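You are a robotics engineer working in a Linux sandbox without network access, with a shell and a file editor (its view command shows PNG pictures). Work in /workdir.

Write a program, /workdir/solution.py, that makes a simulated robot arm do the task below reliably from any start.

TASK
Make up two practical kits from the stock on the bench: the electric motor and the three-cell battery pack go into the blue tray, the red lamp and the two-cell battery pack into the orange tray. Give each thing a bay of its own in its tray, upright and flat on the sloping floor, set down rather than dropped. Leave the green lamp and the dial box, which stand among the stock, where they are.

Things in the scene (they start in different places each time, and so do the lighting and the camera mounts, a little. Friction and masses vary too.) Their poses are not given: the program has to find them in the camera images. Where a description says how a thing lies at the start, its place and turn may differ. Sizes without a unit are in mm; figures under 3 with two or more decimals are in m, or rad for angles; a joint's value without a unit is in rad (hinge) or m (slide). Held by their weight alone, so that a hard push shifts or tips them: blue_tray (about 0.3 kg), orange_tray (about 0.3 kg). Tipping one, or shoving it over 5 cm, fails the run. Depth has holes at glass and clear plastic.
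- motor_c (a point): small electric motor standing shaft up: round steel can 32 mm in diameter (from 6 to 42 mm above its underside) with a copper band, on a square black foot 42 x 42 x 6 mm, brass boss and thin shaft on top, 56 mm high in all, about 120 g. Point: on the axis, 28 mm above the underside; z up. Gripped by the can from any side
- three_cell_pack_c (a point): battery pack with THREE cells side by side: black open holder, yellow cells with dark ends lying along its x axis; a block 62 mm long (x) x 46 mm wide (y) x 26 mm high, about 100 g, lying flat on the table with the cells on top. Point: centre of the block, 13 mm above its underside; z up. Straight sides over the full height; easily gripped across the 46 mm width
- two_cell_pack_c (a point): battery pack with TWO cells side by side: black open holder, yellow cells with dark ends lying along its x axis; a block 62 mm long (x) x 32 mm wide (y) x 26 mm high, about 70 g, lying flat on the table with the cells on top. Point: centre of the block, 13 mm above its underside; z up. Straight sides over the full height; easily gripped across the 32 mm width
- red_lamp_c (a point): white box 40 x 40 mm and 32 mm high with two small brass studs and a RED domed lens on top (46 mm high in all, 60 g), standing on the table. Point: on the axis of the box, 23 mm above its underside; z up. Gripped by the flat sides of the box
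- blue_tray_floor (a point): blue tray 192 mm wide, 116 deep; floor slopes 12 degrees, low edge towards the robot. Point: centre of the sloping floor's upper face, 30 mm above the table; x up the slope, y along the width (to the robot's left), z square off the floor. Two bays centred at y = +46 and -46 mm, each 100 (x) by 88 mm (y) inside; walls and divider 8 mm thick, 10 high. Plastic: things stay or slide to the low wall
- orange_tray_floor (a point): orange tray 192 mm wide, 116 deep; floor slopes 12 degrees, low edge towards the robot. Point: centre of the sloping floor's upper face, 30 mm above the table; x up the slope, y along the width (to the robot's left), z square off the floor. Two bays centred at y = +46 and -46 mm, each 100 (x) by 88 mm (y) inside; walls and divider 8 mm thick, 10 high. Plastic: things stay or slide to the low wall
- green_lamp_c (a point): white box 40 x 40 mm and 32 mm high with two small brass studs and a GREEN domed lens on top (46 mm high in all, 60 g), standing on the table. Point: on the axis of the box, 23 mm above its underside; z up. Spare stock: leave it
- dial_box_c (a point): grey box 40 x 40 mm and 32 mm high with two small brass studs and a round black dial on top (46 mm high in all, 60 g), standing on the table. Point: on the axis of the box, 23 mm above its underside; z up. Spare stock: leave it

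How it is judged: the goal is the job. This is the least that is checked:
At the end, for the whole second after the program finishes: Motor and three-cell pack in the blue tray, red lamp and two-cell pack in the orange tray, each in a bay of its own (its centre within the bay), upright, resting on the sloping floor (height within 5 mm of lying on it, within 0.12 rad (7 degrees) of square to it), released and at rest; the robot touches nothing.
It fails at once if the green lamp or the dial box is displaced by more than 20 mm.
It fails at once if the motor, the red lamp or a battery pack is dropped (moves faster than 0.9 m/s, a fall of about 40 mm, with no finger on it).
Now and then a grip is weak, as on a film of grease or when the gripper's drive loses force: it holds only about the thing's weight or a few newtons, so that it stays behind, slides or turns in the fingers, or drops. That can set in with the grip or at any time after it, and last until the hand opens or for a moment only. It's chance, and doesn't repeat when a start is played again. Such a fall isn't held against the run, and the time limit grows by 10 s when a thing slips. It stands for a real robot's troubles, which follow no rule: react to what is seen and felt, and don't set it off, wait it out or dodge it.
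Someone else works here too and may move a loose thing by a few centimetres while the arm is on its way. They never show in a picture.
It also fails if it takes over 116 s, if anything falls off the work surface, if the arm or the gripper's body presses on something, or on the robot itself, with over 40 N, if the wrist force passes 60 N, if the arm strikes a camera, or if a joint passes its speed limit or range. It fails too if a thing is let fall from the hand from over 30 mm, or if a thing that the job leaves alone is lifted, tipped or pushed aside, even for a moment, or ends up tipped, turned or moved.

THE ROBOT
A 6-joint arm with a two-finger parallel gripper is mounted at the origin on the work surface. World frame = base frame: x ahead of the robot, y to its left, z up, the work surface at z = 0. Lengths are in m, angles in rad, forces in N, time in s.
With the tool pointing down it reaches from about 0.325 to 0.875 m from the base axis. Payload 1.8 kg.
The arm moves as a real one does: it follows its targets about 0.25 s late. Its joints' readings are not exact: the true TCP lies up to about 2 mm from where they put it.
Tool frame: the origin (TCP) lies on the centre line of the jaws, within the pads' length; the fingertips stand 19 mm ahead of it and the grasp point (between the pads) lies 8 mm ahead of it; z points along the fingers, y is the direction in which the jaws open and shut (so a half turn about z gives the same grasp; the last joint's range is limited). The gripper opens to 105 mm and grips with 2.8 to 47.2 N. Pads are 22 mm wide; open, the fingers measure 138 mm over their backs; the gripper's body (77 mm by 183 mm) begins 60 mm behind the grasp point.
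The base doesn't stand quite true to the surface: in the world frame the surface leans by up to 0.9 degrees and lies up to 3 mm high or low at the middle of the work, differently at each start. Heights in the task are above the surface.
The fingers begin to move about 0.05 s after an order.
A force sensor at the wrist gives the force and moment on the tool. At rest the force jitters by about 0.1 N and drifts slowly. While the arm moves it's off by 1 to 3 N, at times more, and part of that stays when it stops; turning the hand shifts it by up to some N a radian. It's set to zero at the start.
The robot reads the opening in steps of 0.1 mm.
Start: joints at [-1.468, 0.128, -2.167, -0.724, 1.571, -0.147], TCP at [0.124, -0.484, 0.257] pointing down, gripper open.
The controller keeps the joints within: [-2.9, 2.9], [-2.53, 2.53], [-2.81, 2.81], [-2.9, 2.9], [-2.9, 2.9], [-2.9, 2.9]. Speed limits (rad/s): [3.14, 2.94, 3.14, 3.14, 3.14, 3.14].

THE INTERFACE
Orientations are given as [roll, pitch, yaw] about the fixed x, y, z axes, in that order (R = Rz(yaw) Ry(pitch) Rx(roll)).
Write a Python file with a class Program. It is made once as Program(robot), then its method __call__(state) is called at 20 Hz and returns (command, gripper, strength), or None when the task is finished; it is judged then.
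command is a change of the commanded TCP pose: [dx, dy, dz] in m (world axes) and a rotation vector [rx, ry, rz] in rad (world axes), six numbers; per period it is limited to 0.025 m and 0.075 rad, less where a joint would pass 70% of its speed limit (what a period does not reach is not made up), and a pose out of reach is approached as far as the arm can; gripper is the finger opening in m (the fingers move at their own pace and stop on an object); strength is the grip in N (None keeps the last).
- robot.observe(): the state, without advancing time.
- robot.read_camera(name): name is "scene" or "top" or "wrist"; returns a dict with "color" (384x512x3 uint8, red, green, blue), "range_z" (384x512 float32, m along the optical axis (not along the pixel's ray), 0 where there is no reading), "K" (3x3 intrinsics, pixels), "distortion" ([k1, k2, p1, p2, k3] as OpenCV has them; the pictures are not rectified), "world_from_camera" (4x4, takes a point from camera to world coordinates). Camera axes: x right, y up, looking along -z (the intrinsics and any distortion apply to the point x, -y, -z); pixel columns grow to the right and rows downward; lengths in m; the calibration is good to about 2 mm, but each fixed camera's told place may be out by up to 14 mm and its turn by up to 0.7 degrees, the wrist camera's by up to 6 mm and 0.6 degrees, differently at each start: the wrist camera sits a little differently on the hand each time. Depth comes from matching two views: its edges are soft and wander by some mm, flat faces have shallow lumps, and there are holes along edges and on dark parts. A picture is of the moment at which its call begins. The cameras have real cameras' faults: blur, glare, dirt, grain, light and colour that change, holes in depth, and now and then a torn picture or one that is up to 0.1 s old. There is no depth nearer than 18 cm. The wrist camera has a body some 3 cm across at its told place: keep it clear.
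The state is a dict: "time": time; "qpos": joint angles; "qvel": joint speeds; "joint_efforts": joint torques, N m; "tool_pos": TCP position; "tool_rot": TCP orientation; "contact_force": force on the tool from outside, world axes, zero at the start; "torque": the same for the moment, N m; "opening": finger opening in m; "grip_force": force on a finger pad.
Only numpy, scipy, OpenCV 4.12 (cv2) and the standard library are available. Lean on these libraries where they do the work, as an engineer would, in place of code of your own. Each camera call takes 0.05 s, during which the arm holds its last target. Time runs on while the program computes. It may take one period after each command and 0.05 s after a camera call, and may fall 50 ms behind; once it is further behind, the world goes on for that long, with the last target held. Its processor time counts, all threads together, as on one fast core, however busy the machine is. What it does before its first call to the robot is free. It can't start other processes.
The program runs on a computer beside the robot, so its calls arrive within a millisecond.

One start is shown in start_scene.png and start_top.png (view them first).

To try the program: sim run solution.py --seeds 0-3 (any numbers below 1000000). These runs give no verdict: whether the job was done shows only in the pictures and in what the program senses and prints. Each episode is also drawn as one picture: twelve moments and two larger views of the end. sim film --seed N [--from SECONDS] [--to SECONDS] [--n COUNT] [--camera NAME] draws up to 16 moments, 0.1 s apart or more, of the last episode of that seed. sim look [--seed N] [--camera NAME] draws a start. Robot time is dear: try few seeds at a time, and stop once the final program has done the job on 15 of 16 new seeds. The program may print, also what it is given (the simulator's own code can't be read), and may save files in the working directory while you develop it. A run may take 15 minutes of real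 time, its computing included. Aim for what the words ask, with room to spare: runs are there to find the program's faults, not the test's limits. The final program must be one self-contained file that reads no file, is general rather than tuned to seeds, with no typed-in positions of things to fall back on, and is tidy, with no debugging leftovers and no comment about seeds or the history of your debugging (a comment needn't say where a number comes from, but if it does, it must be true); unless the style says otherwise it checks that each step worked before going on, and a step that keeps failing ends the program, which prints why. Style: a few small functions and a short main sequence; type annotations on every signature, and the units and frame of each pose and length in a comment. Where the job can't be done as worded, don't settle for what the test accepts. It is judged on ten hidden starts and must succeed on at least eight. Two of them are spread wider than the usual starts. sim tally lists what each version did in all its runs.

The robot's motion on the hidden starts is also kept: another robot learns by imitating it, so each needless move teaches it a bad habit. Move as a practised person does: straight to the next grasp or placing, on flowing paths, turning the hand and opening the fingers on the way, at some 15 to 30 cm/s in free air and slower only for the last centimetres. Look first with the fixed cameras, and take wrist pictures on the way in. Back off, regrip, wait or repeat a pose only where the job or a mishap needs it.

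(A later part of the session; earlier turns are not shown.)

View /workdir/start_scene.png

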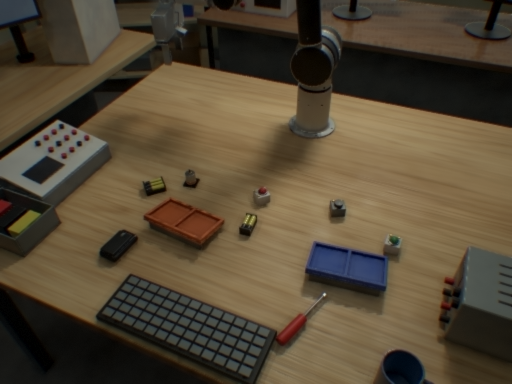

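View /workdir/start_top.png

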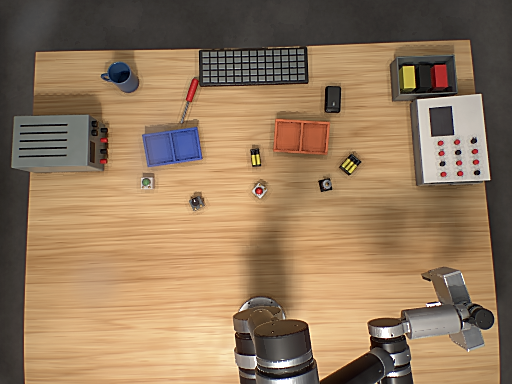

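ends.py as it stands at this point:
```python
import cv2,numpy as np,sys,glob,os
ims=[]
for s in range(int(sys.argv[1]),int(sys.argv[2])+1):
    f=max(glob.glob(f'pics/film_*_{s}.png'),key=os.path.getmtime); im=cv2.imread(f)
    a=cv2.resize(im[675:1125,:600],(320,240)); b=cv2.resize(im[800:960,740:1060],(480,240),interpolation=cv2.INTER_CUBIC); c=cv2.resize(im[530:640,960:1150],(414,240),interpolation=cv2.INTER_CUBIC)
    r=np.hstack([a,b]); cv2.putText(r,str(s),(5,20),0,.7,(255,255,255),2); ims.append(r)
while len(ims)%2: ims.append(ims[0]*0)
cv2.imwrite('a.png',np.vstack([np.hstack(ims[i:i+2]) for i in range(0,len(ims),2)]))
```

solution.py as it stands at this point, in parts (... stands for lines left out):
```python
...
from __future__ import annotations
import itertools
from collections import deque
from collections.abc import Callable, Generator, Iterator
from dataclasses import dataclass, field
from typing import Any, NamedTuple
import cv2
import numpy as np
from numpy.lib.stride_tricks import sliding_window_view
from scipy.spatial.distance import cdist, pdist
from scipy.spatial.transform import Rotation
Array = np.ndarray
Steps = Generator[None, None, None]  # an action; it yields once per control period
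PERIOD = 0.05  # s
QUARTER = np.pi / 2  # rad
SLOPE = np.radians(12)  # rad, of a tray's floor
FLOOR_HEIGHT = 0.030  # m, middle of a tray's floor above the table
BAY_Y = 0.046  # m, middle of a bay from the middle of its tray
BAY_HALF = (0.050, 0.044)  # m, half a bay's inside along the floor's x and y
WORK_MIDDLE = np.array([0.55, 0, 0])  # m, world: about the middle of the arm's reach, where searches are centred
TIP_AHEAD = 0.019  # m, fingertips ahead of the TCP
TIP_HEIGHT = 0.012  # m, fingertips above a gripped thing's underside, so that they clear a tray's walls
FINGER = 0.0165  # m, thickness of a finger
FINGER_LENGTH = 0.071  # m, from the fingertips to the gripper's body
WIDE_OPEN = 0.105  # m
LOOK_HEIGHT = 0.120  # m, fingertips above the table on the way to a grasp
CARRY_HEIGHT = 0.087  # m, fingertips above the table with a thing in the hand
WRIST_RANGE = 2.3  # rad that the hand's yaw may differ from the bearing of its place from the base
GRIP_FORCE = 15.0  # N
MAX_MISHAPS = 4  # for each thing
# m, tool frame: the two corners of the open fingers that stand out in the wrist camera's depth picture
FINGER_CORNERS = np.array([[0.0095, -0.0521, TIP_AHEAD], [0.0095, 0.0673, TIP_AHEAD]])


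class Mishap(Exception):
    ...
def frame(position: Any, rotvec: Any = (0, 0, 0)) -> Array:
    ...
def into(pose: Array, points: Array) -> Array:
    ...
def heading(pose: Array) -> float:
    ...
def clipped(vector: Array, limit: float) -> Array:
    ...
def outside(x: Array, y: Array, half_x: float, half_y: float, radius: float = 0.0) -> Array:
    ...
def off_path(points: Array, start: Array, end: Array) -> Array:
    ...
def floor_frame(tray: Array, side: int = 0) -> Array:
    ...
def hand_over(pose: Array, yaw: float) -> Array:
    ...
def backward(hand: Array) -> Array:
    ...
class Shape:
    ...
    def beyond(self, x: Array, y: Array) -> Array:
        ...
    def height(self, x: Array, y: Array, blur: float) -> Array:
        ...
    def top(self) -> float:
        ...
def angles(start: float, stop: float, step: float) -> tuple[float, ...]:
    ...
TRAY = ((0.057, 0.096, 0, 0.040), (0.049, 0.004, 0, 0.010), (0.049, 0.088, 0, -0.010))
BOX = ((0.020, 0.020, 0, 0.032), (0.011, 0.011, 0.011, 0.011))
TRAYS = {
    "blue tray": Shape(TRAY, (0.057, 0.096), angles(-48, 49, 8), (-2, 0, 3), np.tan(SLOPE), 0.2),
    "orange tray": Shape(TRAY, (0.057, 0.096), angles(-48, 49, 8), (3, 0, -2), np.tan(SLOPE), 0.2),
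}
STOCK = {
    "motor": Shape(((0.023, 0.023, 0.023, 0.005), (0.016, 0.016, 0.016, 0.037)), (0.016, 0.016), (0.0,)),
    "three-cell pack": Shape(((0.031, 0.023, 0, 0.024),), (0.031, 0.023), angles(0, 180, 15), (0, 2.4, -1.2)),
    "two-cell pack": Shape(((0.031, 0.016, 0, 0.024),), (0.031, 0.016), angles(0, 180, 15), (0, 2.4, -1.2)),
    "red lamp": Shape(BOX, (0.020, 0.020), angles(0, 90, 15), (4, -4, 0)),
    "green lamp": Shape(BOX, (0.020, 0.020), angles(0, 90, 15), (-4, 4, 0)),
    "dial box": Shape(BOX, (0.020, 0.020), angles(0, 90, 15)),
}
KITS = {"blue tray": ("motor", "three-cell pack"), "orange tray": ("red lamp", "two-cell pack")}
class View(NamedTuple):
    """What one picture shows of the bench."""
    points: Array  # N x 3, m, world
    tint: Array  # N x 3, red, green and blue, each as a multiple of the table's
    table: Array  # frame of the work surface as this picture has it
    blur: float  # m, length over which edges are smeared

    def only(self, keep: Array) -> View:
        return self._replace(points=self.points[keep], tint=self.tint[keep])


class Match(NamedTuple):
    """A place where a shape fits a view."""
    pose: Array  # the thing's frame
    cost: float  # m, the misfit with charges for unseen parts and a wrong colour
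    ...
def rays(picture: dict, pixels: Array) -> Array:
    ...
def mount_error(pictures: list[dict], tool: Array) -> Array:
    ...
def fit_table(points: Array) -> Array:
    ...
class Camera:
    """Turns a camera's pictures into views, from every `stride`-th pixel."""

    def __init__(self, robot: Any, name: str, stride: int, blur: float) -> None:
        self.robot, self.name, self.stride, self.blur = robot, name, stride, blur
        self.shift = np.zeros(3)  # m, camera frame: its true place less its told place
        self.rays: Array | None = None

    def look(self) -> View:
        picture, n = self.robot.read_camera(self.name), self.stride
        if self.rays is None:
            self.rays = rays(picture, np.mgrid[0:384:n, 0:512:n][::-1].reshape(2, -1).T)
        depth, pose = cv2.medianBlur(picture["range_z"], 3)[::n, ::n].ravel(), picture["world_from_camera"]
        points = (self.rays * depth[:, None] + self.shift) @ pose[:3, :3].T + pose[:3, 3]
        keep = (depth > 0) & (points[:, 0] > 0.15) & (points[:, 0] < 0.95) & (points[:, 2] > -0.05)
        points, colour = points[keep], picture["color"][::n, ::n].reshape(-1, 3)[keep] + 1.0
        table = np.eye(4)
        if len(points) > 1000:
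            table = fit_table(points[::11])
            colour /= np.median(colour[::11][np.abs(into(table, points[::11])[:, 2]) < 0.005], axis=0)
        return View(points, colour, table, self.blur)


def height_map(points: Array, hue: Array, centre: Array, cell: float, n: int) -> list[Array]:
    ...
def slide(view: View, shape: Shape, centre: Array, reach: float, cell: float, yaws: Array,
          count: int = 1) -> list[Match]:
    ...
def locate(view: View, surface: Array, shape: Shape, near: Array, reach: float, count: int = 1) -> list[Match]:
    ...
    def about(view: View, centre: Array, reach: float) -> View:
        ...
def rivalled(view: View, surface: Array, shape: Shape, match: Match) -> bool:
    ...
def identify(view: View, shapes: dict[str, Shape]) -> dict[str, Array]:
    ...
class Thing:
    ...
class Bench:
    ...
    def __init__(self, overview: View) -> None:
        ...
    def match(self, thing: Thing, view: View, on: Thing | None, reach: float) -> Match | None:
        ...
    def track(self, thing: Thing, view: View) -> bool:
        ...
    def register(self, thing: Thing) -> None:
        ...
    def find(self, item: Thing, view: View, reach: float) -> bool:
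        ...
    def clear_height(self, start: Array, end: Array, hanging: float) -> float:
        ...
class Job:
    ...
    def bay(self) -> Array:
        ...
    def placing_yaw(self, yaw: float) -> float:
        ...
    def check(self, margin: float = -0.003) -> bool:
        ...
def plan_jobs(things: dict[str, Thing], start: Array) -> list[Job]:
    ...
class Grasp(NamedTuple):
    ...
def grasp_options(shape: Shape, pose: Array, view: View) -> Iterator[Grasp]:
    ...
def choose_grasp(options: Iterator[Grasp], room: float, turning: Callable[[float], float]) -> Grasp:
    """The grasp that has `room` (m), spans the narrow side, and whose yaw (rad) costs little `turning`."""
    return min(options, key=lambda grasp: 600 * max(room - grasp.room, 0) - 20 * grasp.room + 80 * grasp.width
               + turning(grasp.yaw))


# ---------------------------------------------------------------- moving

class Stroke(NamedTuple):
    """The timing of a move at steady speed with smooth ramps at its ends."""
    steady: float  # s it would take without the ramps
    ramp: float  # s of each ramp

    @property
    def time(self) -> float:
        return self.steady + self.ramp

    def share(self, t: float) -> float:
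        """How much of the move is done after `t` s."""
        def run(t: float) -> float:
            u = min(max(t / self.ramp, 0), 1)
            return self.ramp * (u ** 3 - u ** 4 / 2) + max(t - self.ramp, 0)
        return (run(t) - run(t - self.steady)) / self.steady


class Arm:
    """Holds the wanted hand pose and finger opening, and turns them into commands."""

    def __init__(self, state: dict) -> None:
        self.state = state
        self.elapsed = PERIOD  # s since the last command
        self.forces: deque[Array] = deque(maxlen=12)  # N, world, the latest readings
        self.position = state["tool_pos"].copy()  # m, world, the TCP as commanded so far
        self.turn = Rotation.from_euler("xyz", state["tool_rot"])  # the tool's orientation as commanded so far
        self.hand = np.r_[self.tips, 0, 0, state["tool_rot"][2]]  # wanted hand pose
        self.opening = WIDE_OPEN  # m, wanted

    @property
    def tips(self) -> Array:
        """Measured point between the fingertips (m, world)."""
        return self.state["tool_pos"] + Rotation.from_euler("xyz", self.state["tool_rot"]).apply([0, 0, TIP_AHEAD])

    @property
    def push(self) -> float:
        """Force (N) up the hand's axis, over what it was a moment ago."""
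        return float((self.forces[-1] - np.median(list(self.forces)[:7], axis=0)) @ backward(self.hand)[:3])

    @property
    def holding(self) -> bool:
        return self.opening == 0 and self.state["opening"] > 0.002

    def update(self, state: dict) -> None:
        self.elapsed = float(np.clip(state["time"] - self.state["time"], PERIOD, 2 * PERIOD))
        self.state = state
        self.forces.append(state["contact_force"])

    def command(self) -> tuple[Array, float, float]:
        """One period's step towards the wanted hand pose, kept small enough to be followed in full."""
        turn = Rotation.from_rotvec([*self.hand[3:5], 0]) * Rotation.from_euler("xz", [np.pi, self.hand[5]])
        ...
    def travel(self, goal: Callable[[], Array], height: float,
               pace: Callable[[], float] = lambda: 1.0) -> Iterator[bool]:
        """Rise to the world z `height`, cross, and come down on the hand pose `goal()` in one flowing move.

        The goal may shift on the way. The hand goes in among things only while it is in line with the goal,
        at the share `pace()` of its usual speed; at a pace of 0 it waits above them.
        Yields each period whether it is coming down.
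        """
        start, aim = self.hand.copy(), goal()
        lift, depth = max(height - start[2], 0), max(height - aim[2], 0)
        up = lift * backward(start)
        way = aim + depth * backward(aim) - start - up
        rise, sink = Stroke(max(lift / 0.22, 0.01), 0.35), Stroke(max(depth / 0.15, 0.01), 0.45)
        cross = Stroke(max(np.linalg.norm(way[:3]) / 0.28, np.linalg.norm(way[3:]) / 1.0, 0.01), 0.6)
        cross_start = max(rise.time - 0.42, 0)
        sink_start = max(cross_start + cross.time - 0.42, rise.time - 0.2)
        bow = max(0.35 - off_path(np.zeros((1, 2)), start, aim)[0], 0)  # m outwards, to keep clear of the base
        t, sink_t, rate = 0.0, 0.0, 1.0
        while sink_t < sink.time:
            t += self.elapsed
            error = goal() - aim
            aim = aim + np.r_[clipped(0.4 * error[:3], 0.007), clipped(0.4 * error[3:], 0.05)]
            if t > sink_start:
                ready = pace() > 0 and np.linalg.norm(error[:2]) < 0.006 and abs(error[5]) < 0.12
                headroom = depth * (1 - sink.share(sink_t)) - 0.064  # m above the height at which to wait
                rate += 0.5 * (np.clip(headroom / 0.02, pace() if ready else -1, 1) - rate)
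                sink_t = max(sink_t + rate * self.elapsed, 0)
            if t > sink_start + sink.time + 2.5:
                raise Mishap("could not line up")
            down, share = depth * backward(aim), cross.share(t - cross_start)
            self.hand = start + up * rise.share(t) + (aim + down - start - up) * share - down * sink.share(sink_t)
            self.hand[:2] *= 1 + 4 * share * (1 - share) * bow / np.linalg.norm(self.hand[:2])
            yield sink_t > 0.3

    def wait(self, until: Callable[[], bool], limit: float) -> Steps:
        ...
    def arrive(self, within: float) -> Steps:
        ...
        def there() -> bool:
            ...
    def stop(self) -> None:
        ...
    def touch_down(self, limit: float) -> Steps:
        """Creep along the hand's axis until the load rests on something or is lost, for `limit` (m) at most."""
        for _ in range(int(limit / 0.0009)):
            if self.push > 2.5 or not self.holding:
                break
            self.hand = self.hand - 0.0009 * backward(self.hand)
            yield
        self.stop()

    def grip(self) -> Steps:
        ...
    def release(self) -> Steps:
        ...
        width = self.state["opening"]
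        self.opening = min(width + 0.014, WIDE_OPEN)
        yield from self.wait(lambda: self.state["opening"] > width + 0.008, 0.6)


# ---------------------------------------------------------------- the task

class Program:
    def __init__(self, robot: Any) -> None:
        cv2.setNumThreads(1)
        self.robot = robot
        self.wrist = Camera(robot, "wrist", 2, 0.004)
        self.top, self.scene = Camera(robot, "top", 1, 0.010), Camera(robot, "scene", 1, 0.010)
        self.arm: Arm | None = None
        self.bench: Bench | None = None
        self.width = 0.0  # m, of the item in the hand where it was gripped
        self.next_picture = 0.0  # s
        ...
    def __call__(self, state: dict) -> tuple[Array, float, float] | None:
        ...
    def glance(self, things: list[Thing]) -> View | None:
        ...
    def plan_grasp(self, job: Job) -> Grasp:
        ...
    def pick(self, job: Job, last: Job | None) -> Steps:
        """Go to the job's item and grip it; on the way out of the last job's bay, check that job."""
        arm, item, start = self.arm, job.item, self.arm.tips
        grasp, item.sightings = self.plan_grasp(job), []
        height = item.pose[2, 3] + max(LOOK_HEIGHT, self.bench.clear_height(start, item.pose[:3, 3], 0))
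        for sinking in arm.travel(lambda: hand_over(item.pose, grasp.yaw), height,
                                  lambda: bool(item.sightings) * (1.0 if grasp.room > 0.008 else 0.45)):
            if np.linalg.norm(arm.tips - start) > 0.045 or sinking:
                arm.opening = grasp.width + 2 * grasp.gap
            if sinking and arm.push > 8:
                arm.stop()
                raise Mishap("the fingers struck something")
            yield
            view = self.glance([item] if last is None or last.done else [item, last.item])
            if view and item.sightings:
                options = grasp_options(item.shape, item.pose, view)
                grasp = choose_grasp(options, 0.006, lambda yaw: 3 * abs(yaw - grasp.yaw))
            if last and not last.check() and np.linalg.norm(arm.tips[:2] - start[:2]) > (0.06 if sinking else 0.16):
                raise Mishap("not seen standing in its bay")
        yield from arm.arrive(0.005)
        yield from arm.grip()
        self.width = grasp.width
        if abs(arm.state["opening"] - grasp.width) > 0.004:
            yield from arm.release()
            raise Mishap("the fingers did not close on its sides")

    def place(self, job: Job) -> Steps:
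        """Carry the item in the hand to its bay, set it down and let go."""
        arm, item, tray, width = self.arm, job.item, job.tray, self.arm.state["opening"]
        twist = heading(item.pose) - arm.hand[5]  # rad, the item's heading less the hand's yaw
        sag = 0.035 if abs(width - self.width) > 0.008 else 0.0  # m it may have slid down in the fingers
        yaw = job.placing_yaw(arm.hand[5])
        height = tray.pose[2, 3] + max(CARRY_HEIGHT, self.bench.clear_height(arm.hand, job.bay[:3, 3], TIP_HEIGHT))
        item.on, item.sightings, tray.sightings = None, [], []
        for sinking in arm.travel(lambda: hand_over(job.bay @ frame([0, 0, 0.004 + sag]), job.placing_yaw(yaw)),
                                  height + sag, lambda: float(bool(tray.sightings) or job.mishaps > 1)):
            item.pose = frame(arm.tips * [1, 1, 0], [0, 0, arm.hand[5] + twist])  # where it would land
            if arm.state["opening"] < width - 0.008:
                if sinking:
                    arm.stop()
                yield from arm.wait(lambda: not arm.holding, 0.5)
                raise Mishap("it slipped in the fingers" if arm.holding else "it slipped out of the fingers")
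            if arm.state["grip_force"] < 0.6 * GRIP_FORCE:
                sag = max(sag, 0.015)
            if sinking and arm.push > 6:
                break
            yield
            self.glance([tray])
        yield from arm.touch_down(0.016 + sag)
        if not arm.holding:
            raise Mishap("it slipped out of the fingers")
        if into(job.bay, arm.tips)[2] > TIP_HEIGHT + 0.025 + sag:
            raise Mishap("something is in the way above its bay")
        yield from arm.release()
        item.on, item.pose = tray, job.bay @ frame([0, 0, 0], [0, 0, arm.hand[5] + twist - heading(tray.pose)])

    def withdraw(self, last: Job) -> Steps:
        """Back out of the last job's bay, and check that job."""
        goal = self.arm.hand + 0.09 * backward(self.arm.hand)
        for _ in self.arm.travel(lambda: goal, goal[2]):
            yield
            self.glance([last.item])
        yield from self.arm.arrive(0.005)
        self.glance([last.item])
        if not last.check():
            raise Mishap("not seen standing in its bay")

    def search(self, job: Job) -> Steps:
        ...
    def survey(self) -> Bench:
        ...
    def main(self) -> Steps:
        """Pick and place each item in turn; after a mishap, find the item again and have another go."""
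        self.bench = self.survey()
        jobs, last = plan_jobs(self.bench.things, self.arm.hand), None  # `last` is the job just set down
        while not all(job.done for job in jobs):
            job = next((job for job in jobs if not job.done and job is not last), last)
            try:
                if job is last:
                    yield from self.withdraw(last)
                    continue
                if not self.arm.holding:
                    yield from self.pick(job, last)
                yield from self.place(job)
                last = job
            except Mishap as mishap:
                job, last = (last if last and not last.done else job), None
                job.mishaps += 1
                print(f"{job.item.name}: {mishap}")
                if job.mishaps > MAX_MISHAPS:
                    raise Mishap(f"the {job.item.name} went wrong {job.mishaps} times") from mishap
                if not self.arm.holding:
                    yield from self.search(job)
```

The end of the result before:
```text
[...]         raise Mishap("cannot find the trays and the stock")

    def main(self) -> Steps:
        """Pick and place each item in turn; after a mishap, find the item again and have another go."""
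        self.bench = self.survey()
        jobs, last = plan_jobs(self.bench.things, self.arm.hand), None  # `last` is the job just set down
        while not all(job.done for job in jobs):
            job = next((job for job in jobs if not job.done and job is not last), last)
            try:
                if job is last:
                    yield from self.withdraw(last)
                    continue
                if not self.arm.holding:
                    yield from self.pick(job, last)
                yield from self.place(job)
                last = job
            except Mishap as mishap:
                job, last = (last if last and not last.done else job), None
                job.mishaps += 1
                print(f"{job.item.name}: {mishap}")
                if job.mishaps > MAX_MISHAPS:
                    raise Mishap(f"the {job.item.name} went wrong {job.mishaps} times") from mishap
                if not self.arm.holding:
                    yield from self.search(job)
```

```bash
cd /workdir; python3 - <<'E'
s=open('solution.py').read()
def rep(a,b):
    global s
    assert s.count(a)==1,(s.count(a),a)
    s=s.replace(a,b)
rep("GRIP_FORCE = 15.0","RISE_SPEED, CROSS_SPEED, SINK_SPEED, CREEP_SPEED = 0.22, 0.28, 0.15, 0.018  # m/s\nTURN_SPEED = 1.0  # rad/s\nGRIP_FORCE = 15.0")
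rep("lift / 0.22","lift / RISE_SPEED"); rep("depth / 0.15","depth / SINK_SPEED")
rep("np.linalg.norm(way[:3]) / 0.28, np.linalg.norm(way[3:]) / 1.0,","np.linalg.norm(way[:3]) / CROSS_SPEED, np.linalg.norm(way[3:]) / TURN_SPEED,")
rep("int(limit / 0.0009)","int(limit / CREEP_SPEED / PERIOD)"); rep("self.hand - 0.0009 *","self.hand - CREEP_SPEED * PERIOD *")
rep("max(height - start[2], 0), max(height - aim[2], 0)\n","max(height - start[2], 0), max(height - aim[2], 0)  # m\n")
rep("cross_start = max(rise.time - 0.42, 0)\n","cross_start = max(rise.time - 0.42, 0)  # s; the strokes overlap, which rounds the corners\n")
rep("self.bench.clear_height(start, item.pose[:3, 3], 0))\n","self.bench.clear_height(start, item.pose[:3, 3], 0))  # m, world\n")
rep('''        arm, item, start = self.arm, job.item, self.arm.tips
''','''        arm, item, start = self.arm, job.item, self.arm.tips  # start: m, world
''')
rep('''self.arm.state["opening"]
        twist''','''self.arm.state["opening"]  # width: m
        twist''')
rep("goal = self.arm.hand + 0.09 * backward(self.arm.hand)\n","goal = self.arm.hand + 0.09 * backward(self.arm.hand)  # hand pose\n")
rep("    def holding(self) -> bool:\n",'    def holding(self) -> bool:\n        """Whether the fingers are told to close and something keeps them apart."""\n')
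rep("def update(self, state: dict) -> None:\n",'def update(self, state: dict) -> None:\n        """Take in this period\'s readings."""\n')
rep("    def look(self) -> View:\n",'    def look(self) -> View:\n        """Take a picture and keep what it shows of the bench ahead of the robot."""\n')
rep("class Program:\n",'class Program:\n    """Runs `main`, a generator, one control period at each call."""\n\n')
rep("    def only(self, keep: Array) -> View:\n",'    def only(self, keep: Array) -> View:\n        """The view with just the points marked in `keep`."""\n')
rep("    def time(self) -> float:\n",'    def time(self) -> float:\n        """How long (s) the move takes."""\n')
rep('''                    yield from self.search(job)
''','''                    yield from self.search(job)
        print("Done: each thing was seen standing in its bay")
''')
open('solution.py','w').write(s)
E
awk 'length>120{print FILENAME": "FNR}' solution.py; python3 -c "import solution"; sim run solution.py --seeds 5000-5007 | grep -v drawn; python3 ends.py 5000 5007
```

View /workdir/a.png

```text
seed 5000: ran (27.61 s, 0.31 s of it while the program computed)
  peaks (forces smoothed over 0.04 s; joint_speed as a share of its limit): {'wrist_N': 9.63, 'joint_speed': 0.26}; upsets: ['motor was moved 32 mm at 2.2 s']
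  printed:
    Done: each thing was seen standing in its bay
seed 5001: ran (26.77 s, 0.23 s of it while the program computed)
  peaks (forces smoothed over 0.04 s; joint_speed as a share of its limit): {'wrist_N': 11.76, 'joint_speed': 0.33}
  printed:
    Done: each thing was seen standing in its bay
seed 5002: ran (25.57 s, 0.27 s of it while the program computed)
  peaks (forces smoothed over 0.04 s; joint_speed as a share of its limit): {'wrist_N': 7.7, 'joint_speed': 0.4}; upsets: ['motor was moved 31 mm at 5.3 s']
  printed:
    Done: each thing was seen standing in its bay
seed 5003: ran (32.02 s, 0.27 s of it while the program computed)
  peaks (forces smoothed over 0.04 s; joint_speed as a share of its limit): {'wrist_N': 8.96, 'joint_speed': 0.39}; upsets: ['motor was moved 25 mm at 11.2 s']
  printed:
    red lamp: it slipped out of the fingers
    Done: each thing was seen standing in its bay
seed 5004: ran (27.39 s, 0.29 s of it while the program computed)
  peaks (forces smoothed over 0.04 s; joint_speed as a share of its limit): {'wrist_N': 9.66, 'joint_speed': 0.31}
  printed:
    Done: each thing was seen standing in its bay
seed 5005: ran (25.22 s, 0.23 s of it while the program computed)
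  peaks (forces smoothed over 0.04 s; joint_speed as a share of its limit): {'wrist_N': 10.06, 'joint_speed': 0.45}
  printed:
    Done: each thing was seen standing in its bay
seed 5006: ran (27.95 s, 0.35 s of it while the program computed)
  peaks (forces smoothed over 0.04 s; joint_speed as a share of its limit): {'wrist_N': 9.71, 'joint_speed': 0.43}
  printed:
    Done: each thing was seen standing in its bay
seed 5007: ran (26.96 s, 0.31 s of it while the program computed)
  peaks (forces smoothed over 0.04 s; joint_speed as a share of its limit): {'wrist_N': 9.11, 'joint_speed': 0.27}
  printed:
    Done: each thing was seen standing in its bay
8 run
```

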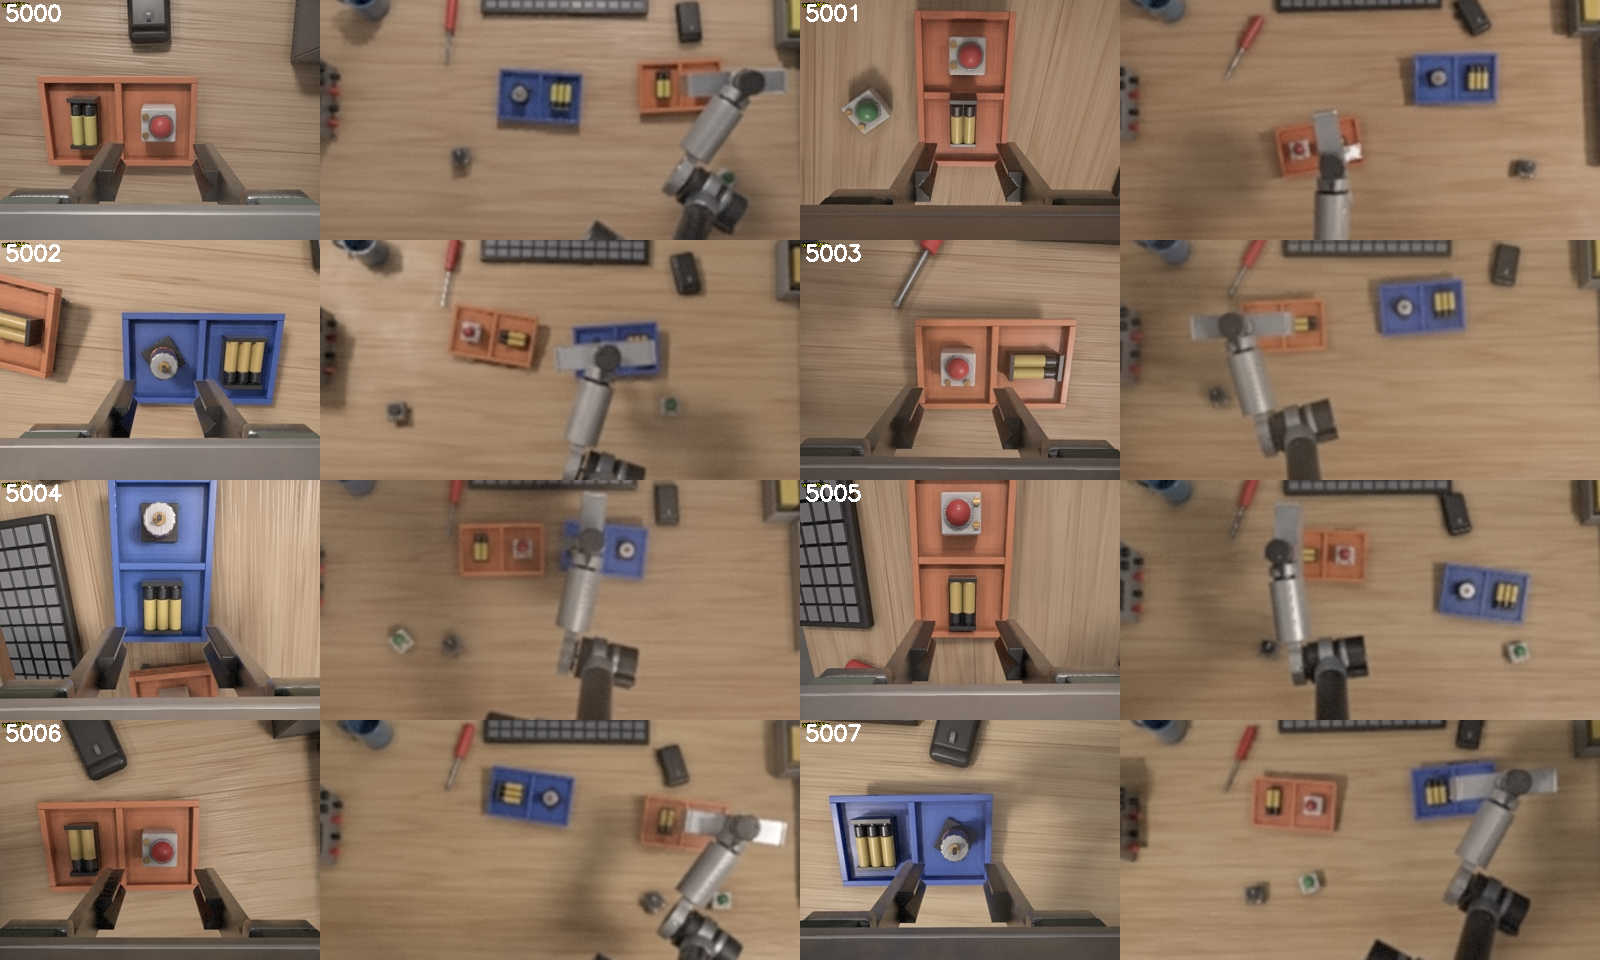

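```bash
cd /workdir; sim run solution.py --seeds 5008-5015 | grep -v drawn; python3 ends.py 5008 5015; sim tally
```

View /workdir/a.png

```text
seed 5008: ran (32.58 s, 0.23 s of it while the program computed)
  peaks (forces smoothed over 0.04 s; joint_speed as a share of its limit): {'wrist_N': 9.42, 'joint_speed': 0.36}
  printed:
    red lamp: it slipped out of the fingers
    Done: each thing was seen standing in its bay
seed 5009: ran (28.87 s, 0.28 s of it while the program computed)
  peaks (forces smoothed over 0.04 s; joint_speed as a share of its limit): {'wrist_N': 9.58, 'joint_speed': 0.28}; upsets: ['motor was moved 29 mm at 1.8 s']
  printed:
    Done: each thing was seen standing in its bay
seed 5010: ran (28.73 s, 0.28 s of it while the program computed)
  peaks (forces smoothed over 0.04 s; joint_speed as a share of its limit): {'wrist_N': 9.86, 'joint_speed': 0.23}; upsets: ['motor was moved 34 mm at 2.7 s']
  printed:
    Done: each thing was seen standing in its bay
seed 5011: ran (31.46 s, 0.26 s of it while the program computed)
  peaks (forces smoothed over 0.04 s; joint_speed as a share of its limit): {'wrist_N': 11.09, 'joint_speed': 0.45}
  printed:
    Done: each thing was seen standing in its bay
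seed 5012: ran (28.77 s, 0.32 s of it while the program computed)
  peaks (forces smoothed over 0.04 s; joint_speed as a share of its limit): {'wrist_N': 8.75, 'joint_speed': 0.33}
  printed:
    Done: each thing was seen standing in its bay
seed 5013: ran (32.82 s, 0.32 s of it while the program computed)
  peaks (forces smoothed over 0.04 s; joint_speed as a share of its limit): {'wrist_N': 10.36, 'joint_speed': 0.31}; upsets: ['motor was moved 25 mm at 12.3 s']
  printed:
    motor: could not line up
    Done: each thing was seen standing in its bay
seed 5014: ran (27.22 s, 0.33 s of it while the program computed)
  peaks (forces smoothed over 0.04 s; joint_speed as a share of its limit): {'wrist_N': 8.55, 'joint_speed': 0.29}
  printed:
    Done: each thing was seen standing in its bay
seed 5015: ran (26.05 s, 0.3 s of it while the program computed)
  peaks (forces smoothed over 0.04 s; joint_speed as a share of its limit): {'wrist_N': 10.0, 'joint_speed': 0.27}; upsets: ['motor was moved 31 mm at 5.5 s']
  printed:
    Done: each thing was seen standing in its bay
8 run
version 1, cap.py: 2 runs, on seeds 0-1; peak wrist force 0 N, highest fall 0 mm, largest shift of a thing to be left alone 0 mm
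version 2, probe.py: 2 runs, on seeds 0-1; peak wrist force 1 N, highest fall 0 mm, largest shift of a thing to be left alone 0 mm
version 3, cap.py: 20 runs, on seeds 2-21; peak wrist force 0 N, highest fall 0 mm, largest shift of a thing to be left alone 0 mm
version 4, dev.py: 1 runs, on seeds 0; peak wrist force 6 N, highest fall 0 mm, largest shift of a thing to be left alone 0 mm
version 5, dev.py: 1 runs, on seeds 0; peak wrist force 7 N, highest fall 0 mm, largest shift of a thing to be left alone 0 mm
version 6, dev.py: 1 runs, on seeds 0; peak wrist force 7 N, highest fall 0 mm, largest shift of a thing to be left alone 0 mm
version 7, dev.py: 8 runs, on seeds 1-8; peak wrist force 8 N, highest fall 0 mm, largest shift of a thing to be left alone 0 mm
version 8, dev.py: 4 runs, on seeds 9-12; peak wrist force 15 N, highest fall 54 mm, largest shift of a thing to be left alone 0 mm
version 9, dev.py: 12 runs, on seeds 100-111; peak wrist force 11 N, highest fall 25 mm, largest shift of a thing to be left alone 0 mm
version 10, dev.py: 4 runs, on seeds 11,13-15; peak wrist force 15 N, highest fall 36 mm, largest shift of a thing to be left alone 581 mm
version 11, dev.py: 4 runs, on seeds 13-14,16-17; peak wrist force 11 N, highest fall 40 mm, largest shift of a thing to be left alone 0 mm
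version 12, solution.py as it stands: 16 runs, on seeds 5000-5015; peak wrist force 12 N, highest fall 3 mm, largest shift of a thing to be left alone 0 mm
```

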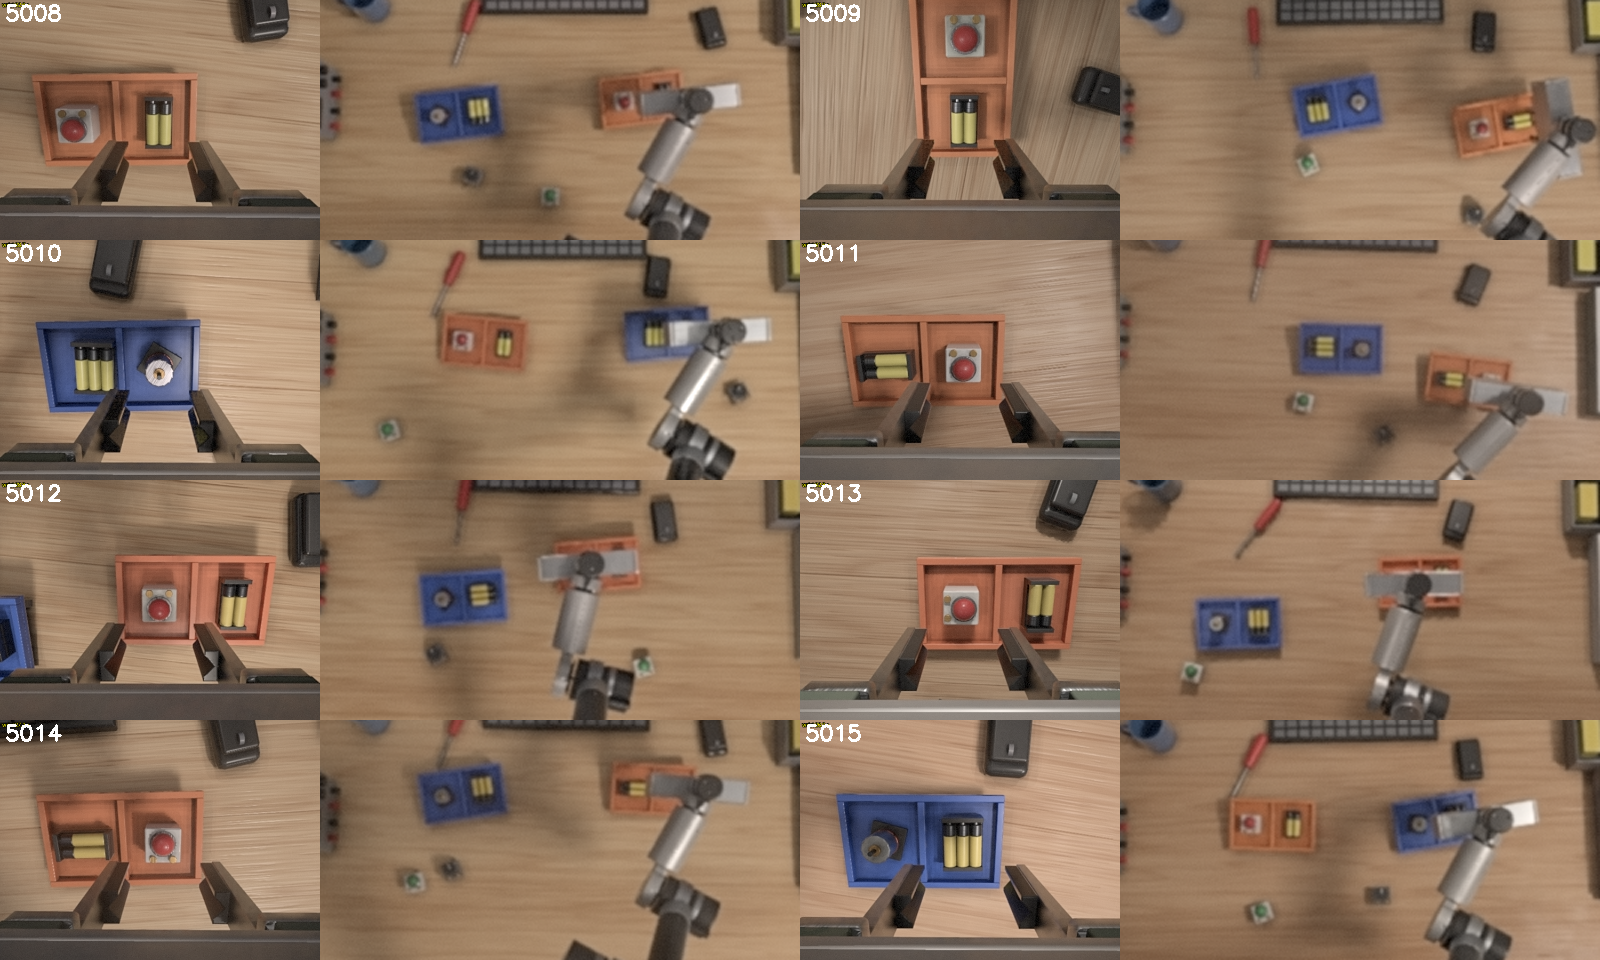

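```bash
cd /workdir; sim film --seed 5013 --from 11.8 --to 19.3 --n 16 --camera wrist; cp "$(ls -t pics/part_*_5013.png | head -1)" a.png; sim tally | tail -1; grep -nE "open\(|pickle|seed|print\(" solution.py; wc -l solution.py
```

View /workdir/a.png

```text
picture: /workdir/pics/part_1_5013.png
version 12, solution.py as it stands: 16 runs, on seeds 5000-5015; peak wrist force 12 N, highest fall 3 mm, largest shift of a thing to be left alone 0 mm
623:            print(f"Stopped: {mishap}")
742:                print(f"{camera.name} camera: {mishap}")
762:                print(f"{job.item.name}: {mishap}")
767:        print("Done: each thing was seen standing in its bay")
767 solution.py
```

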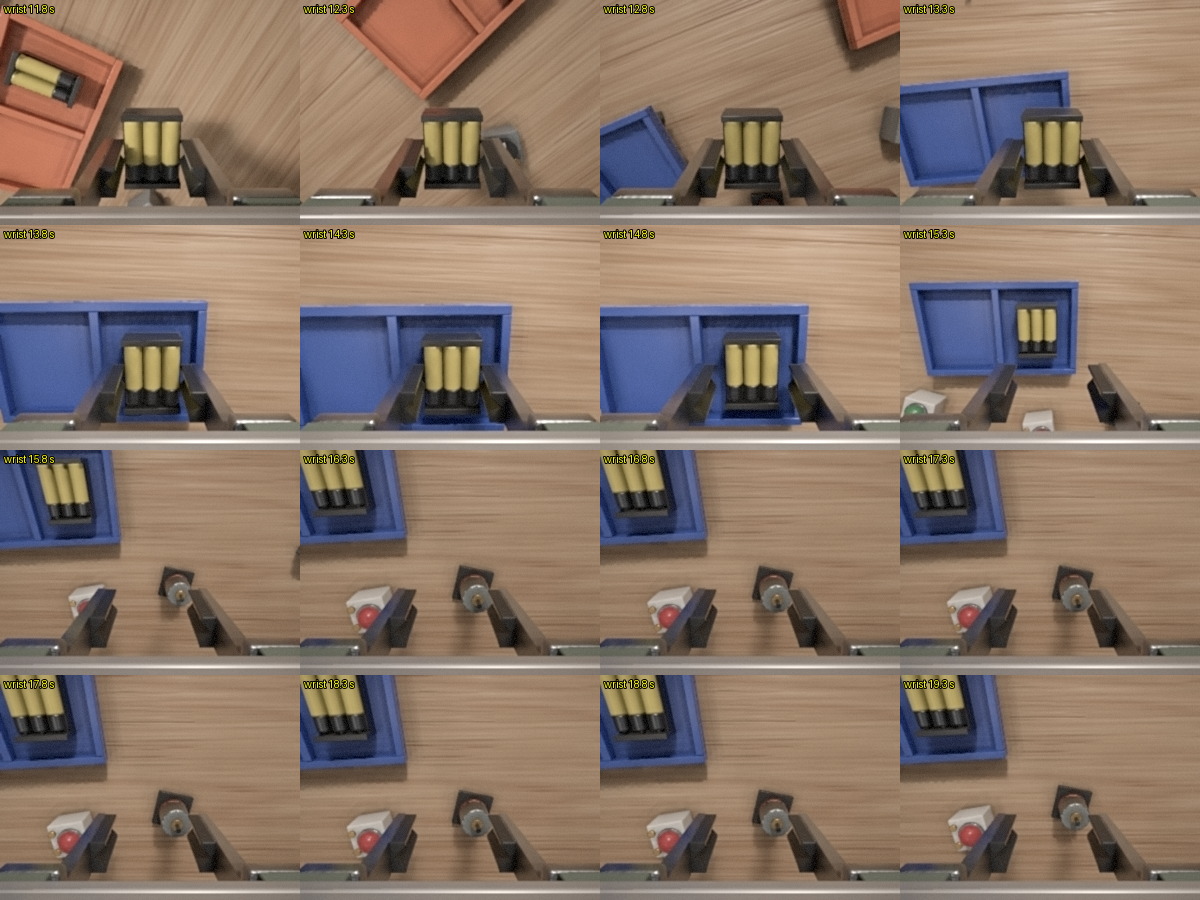

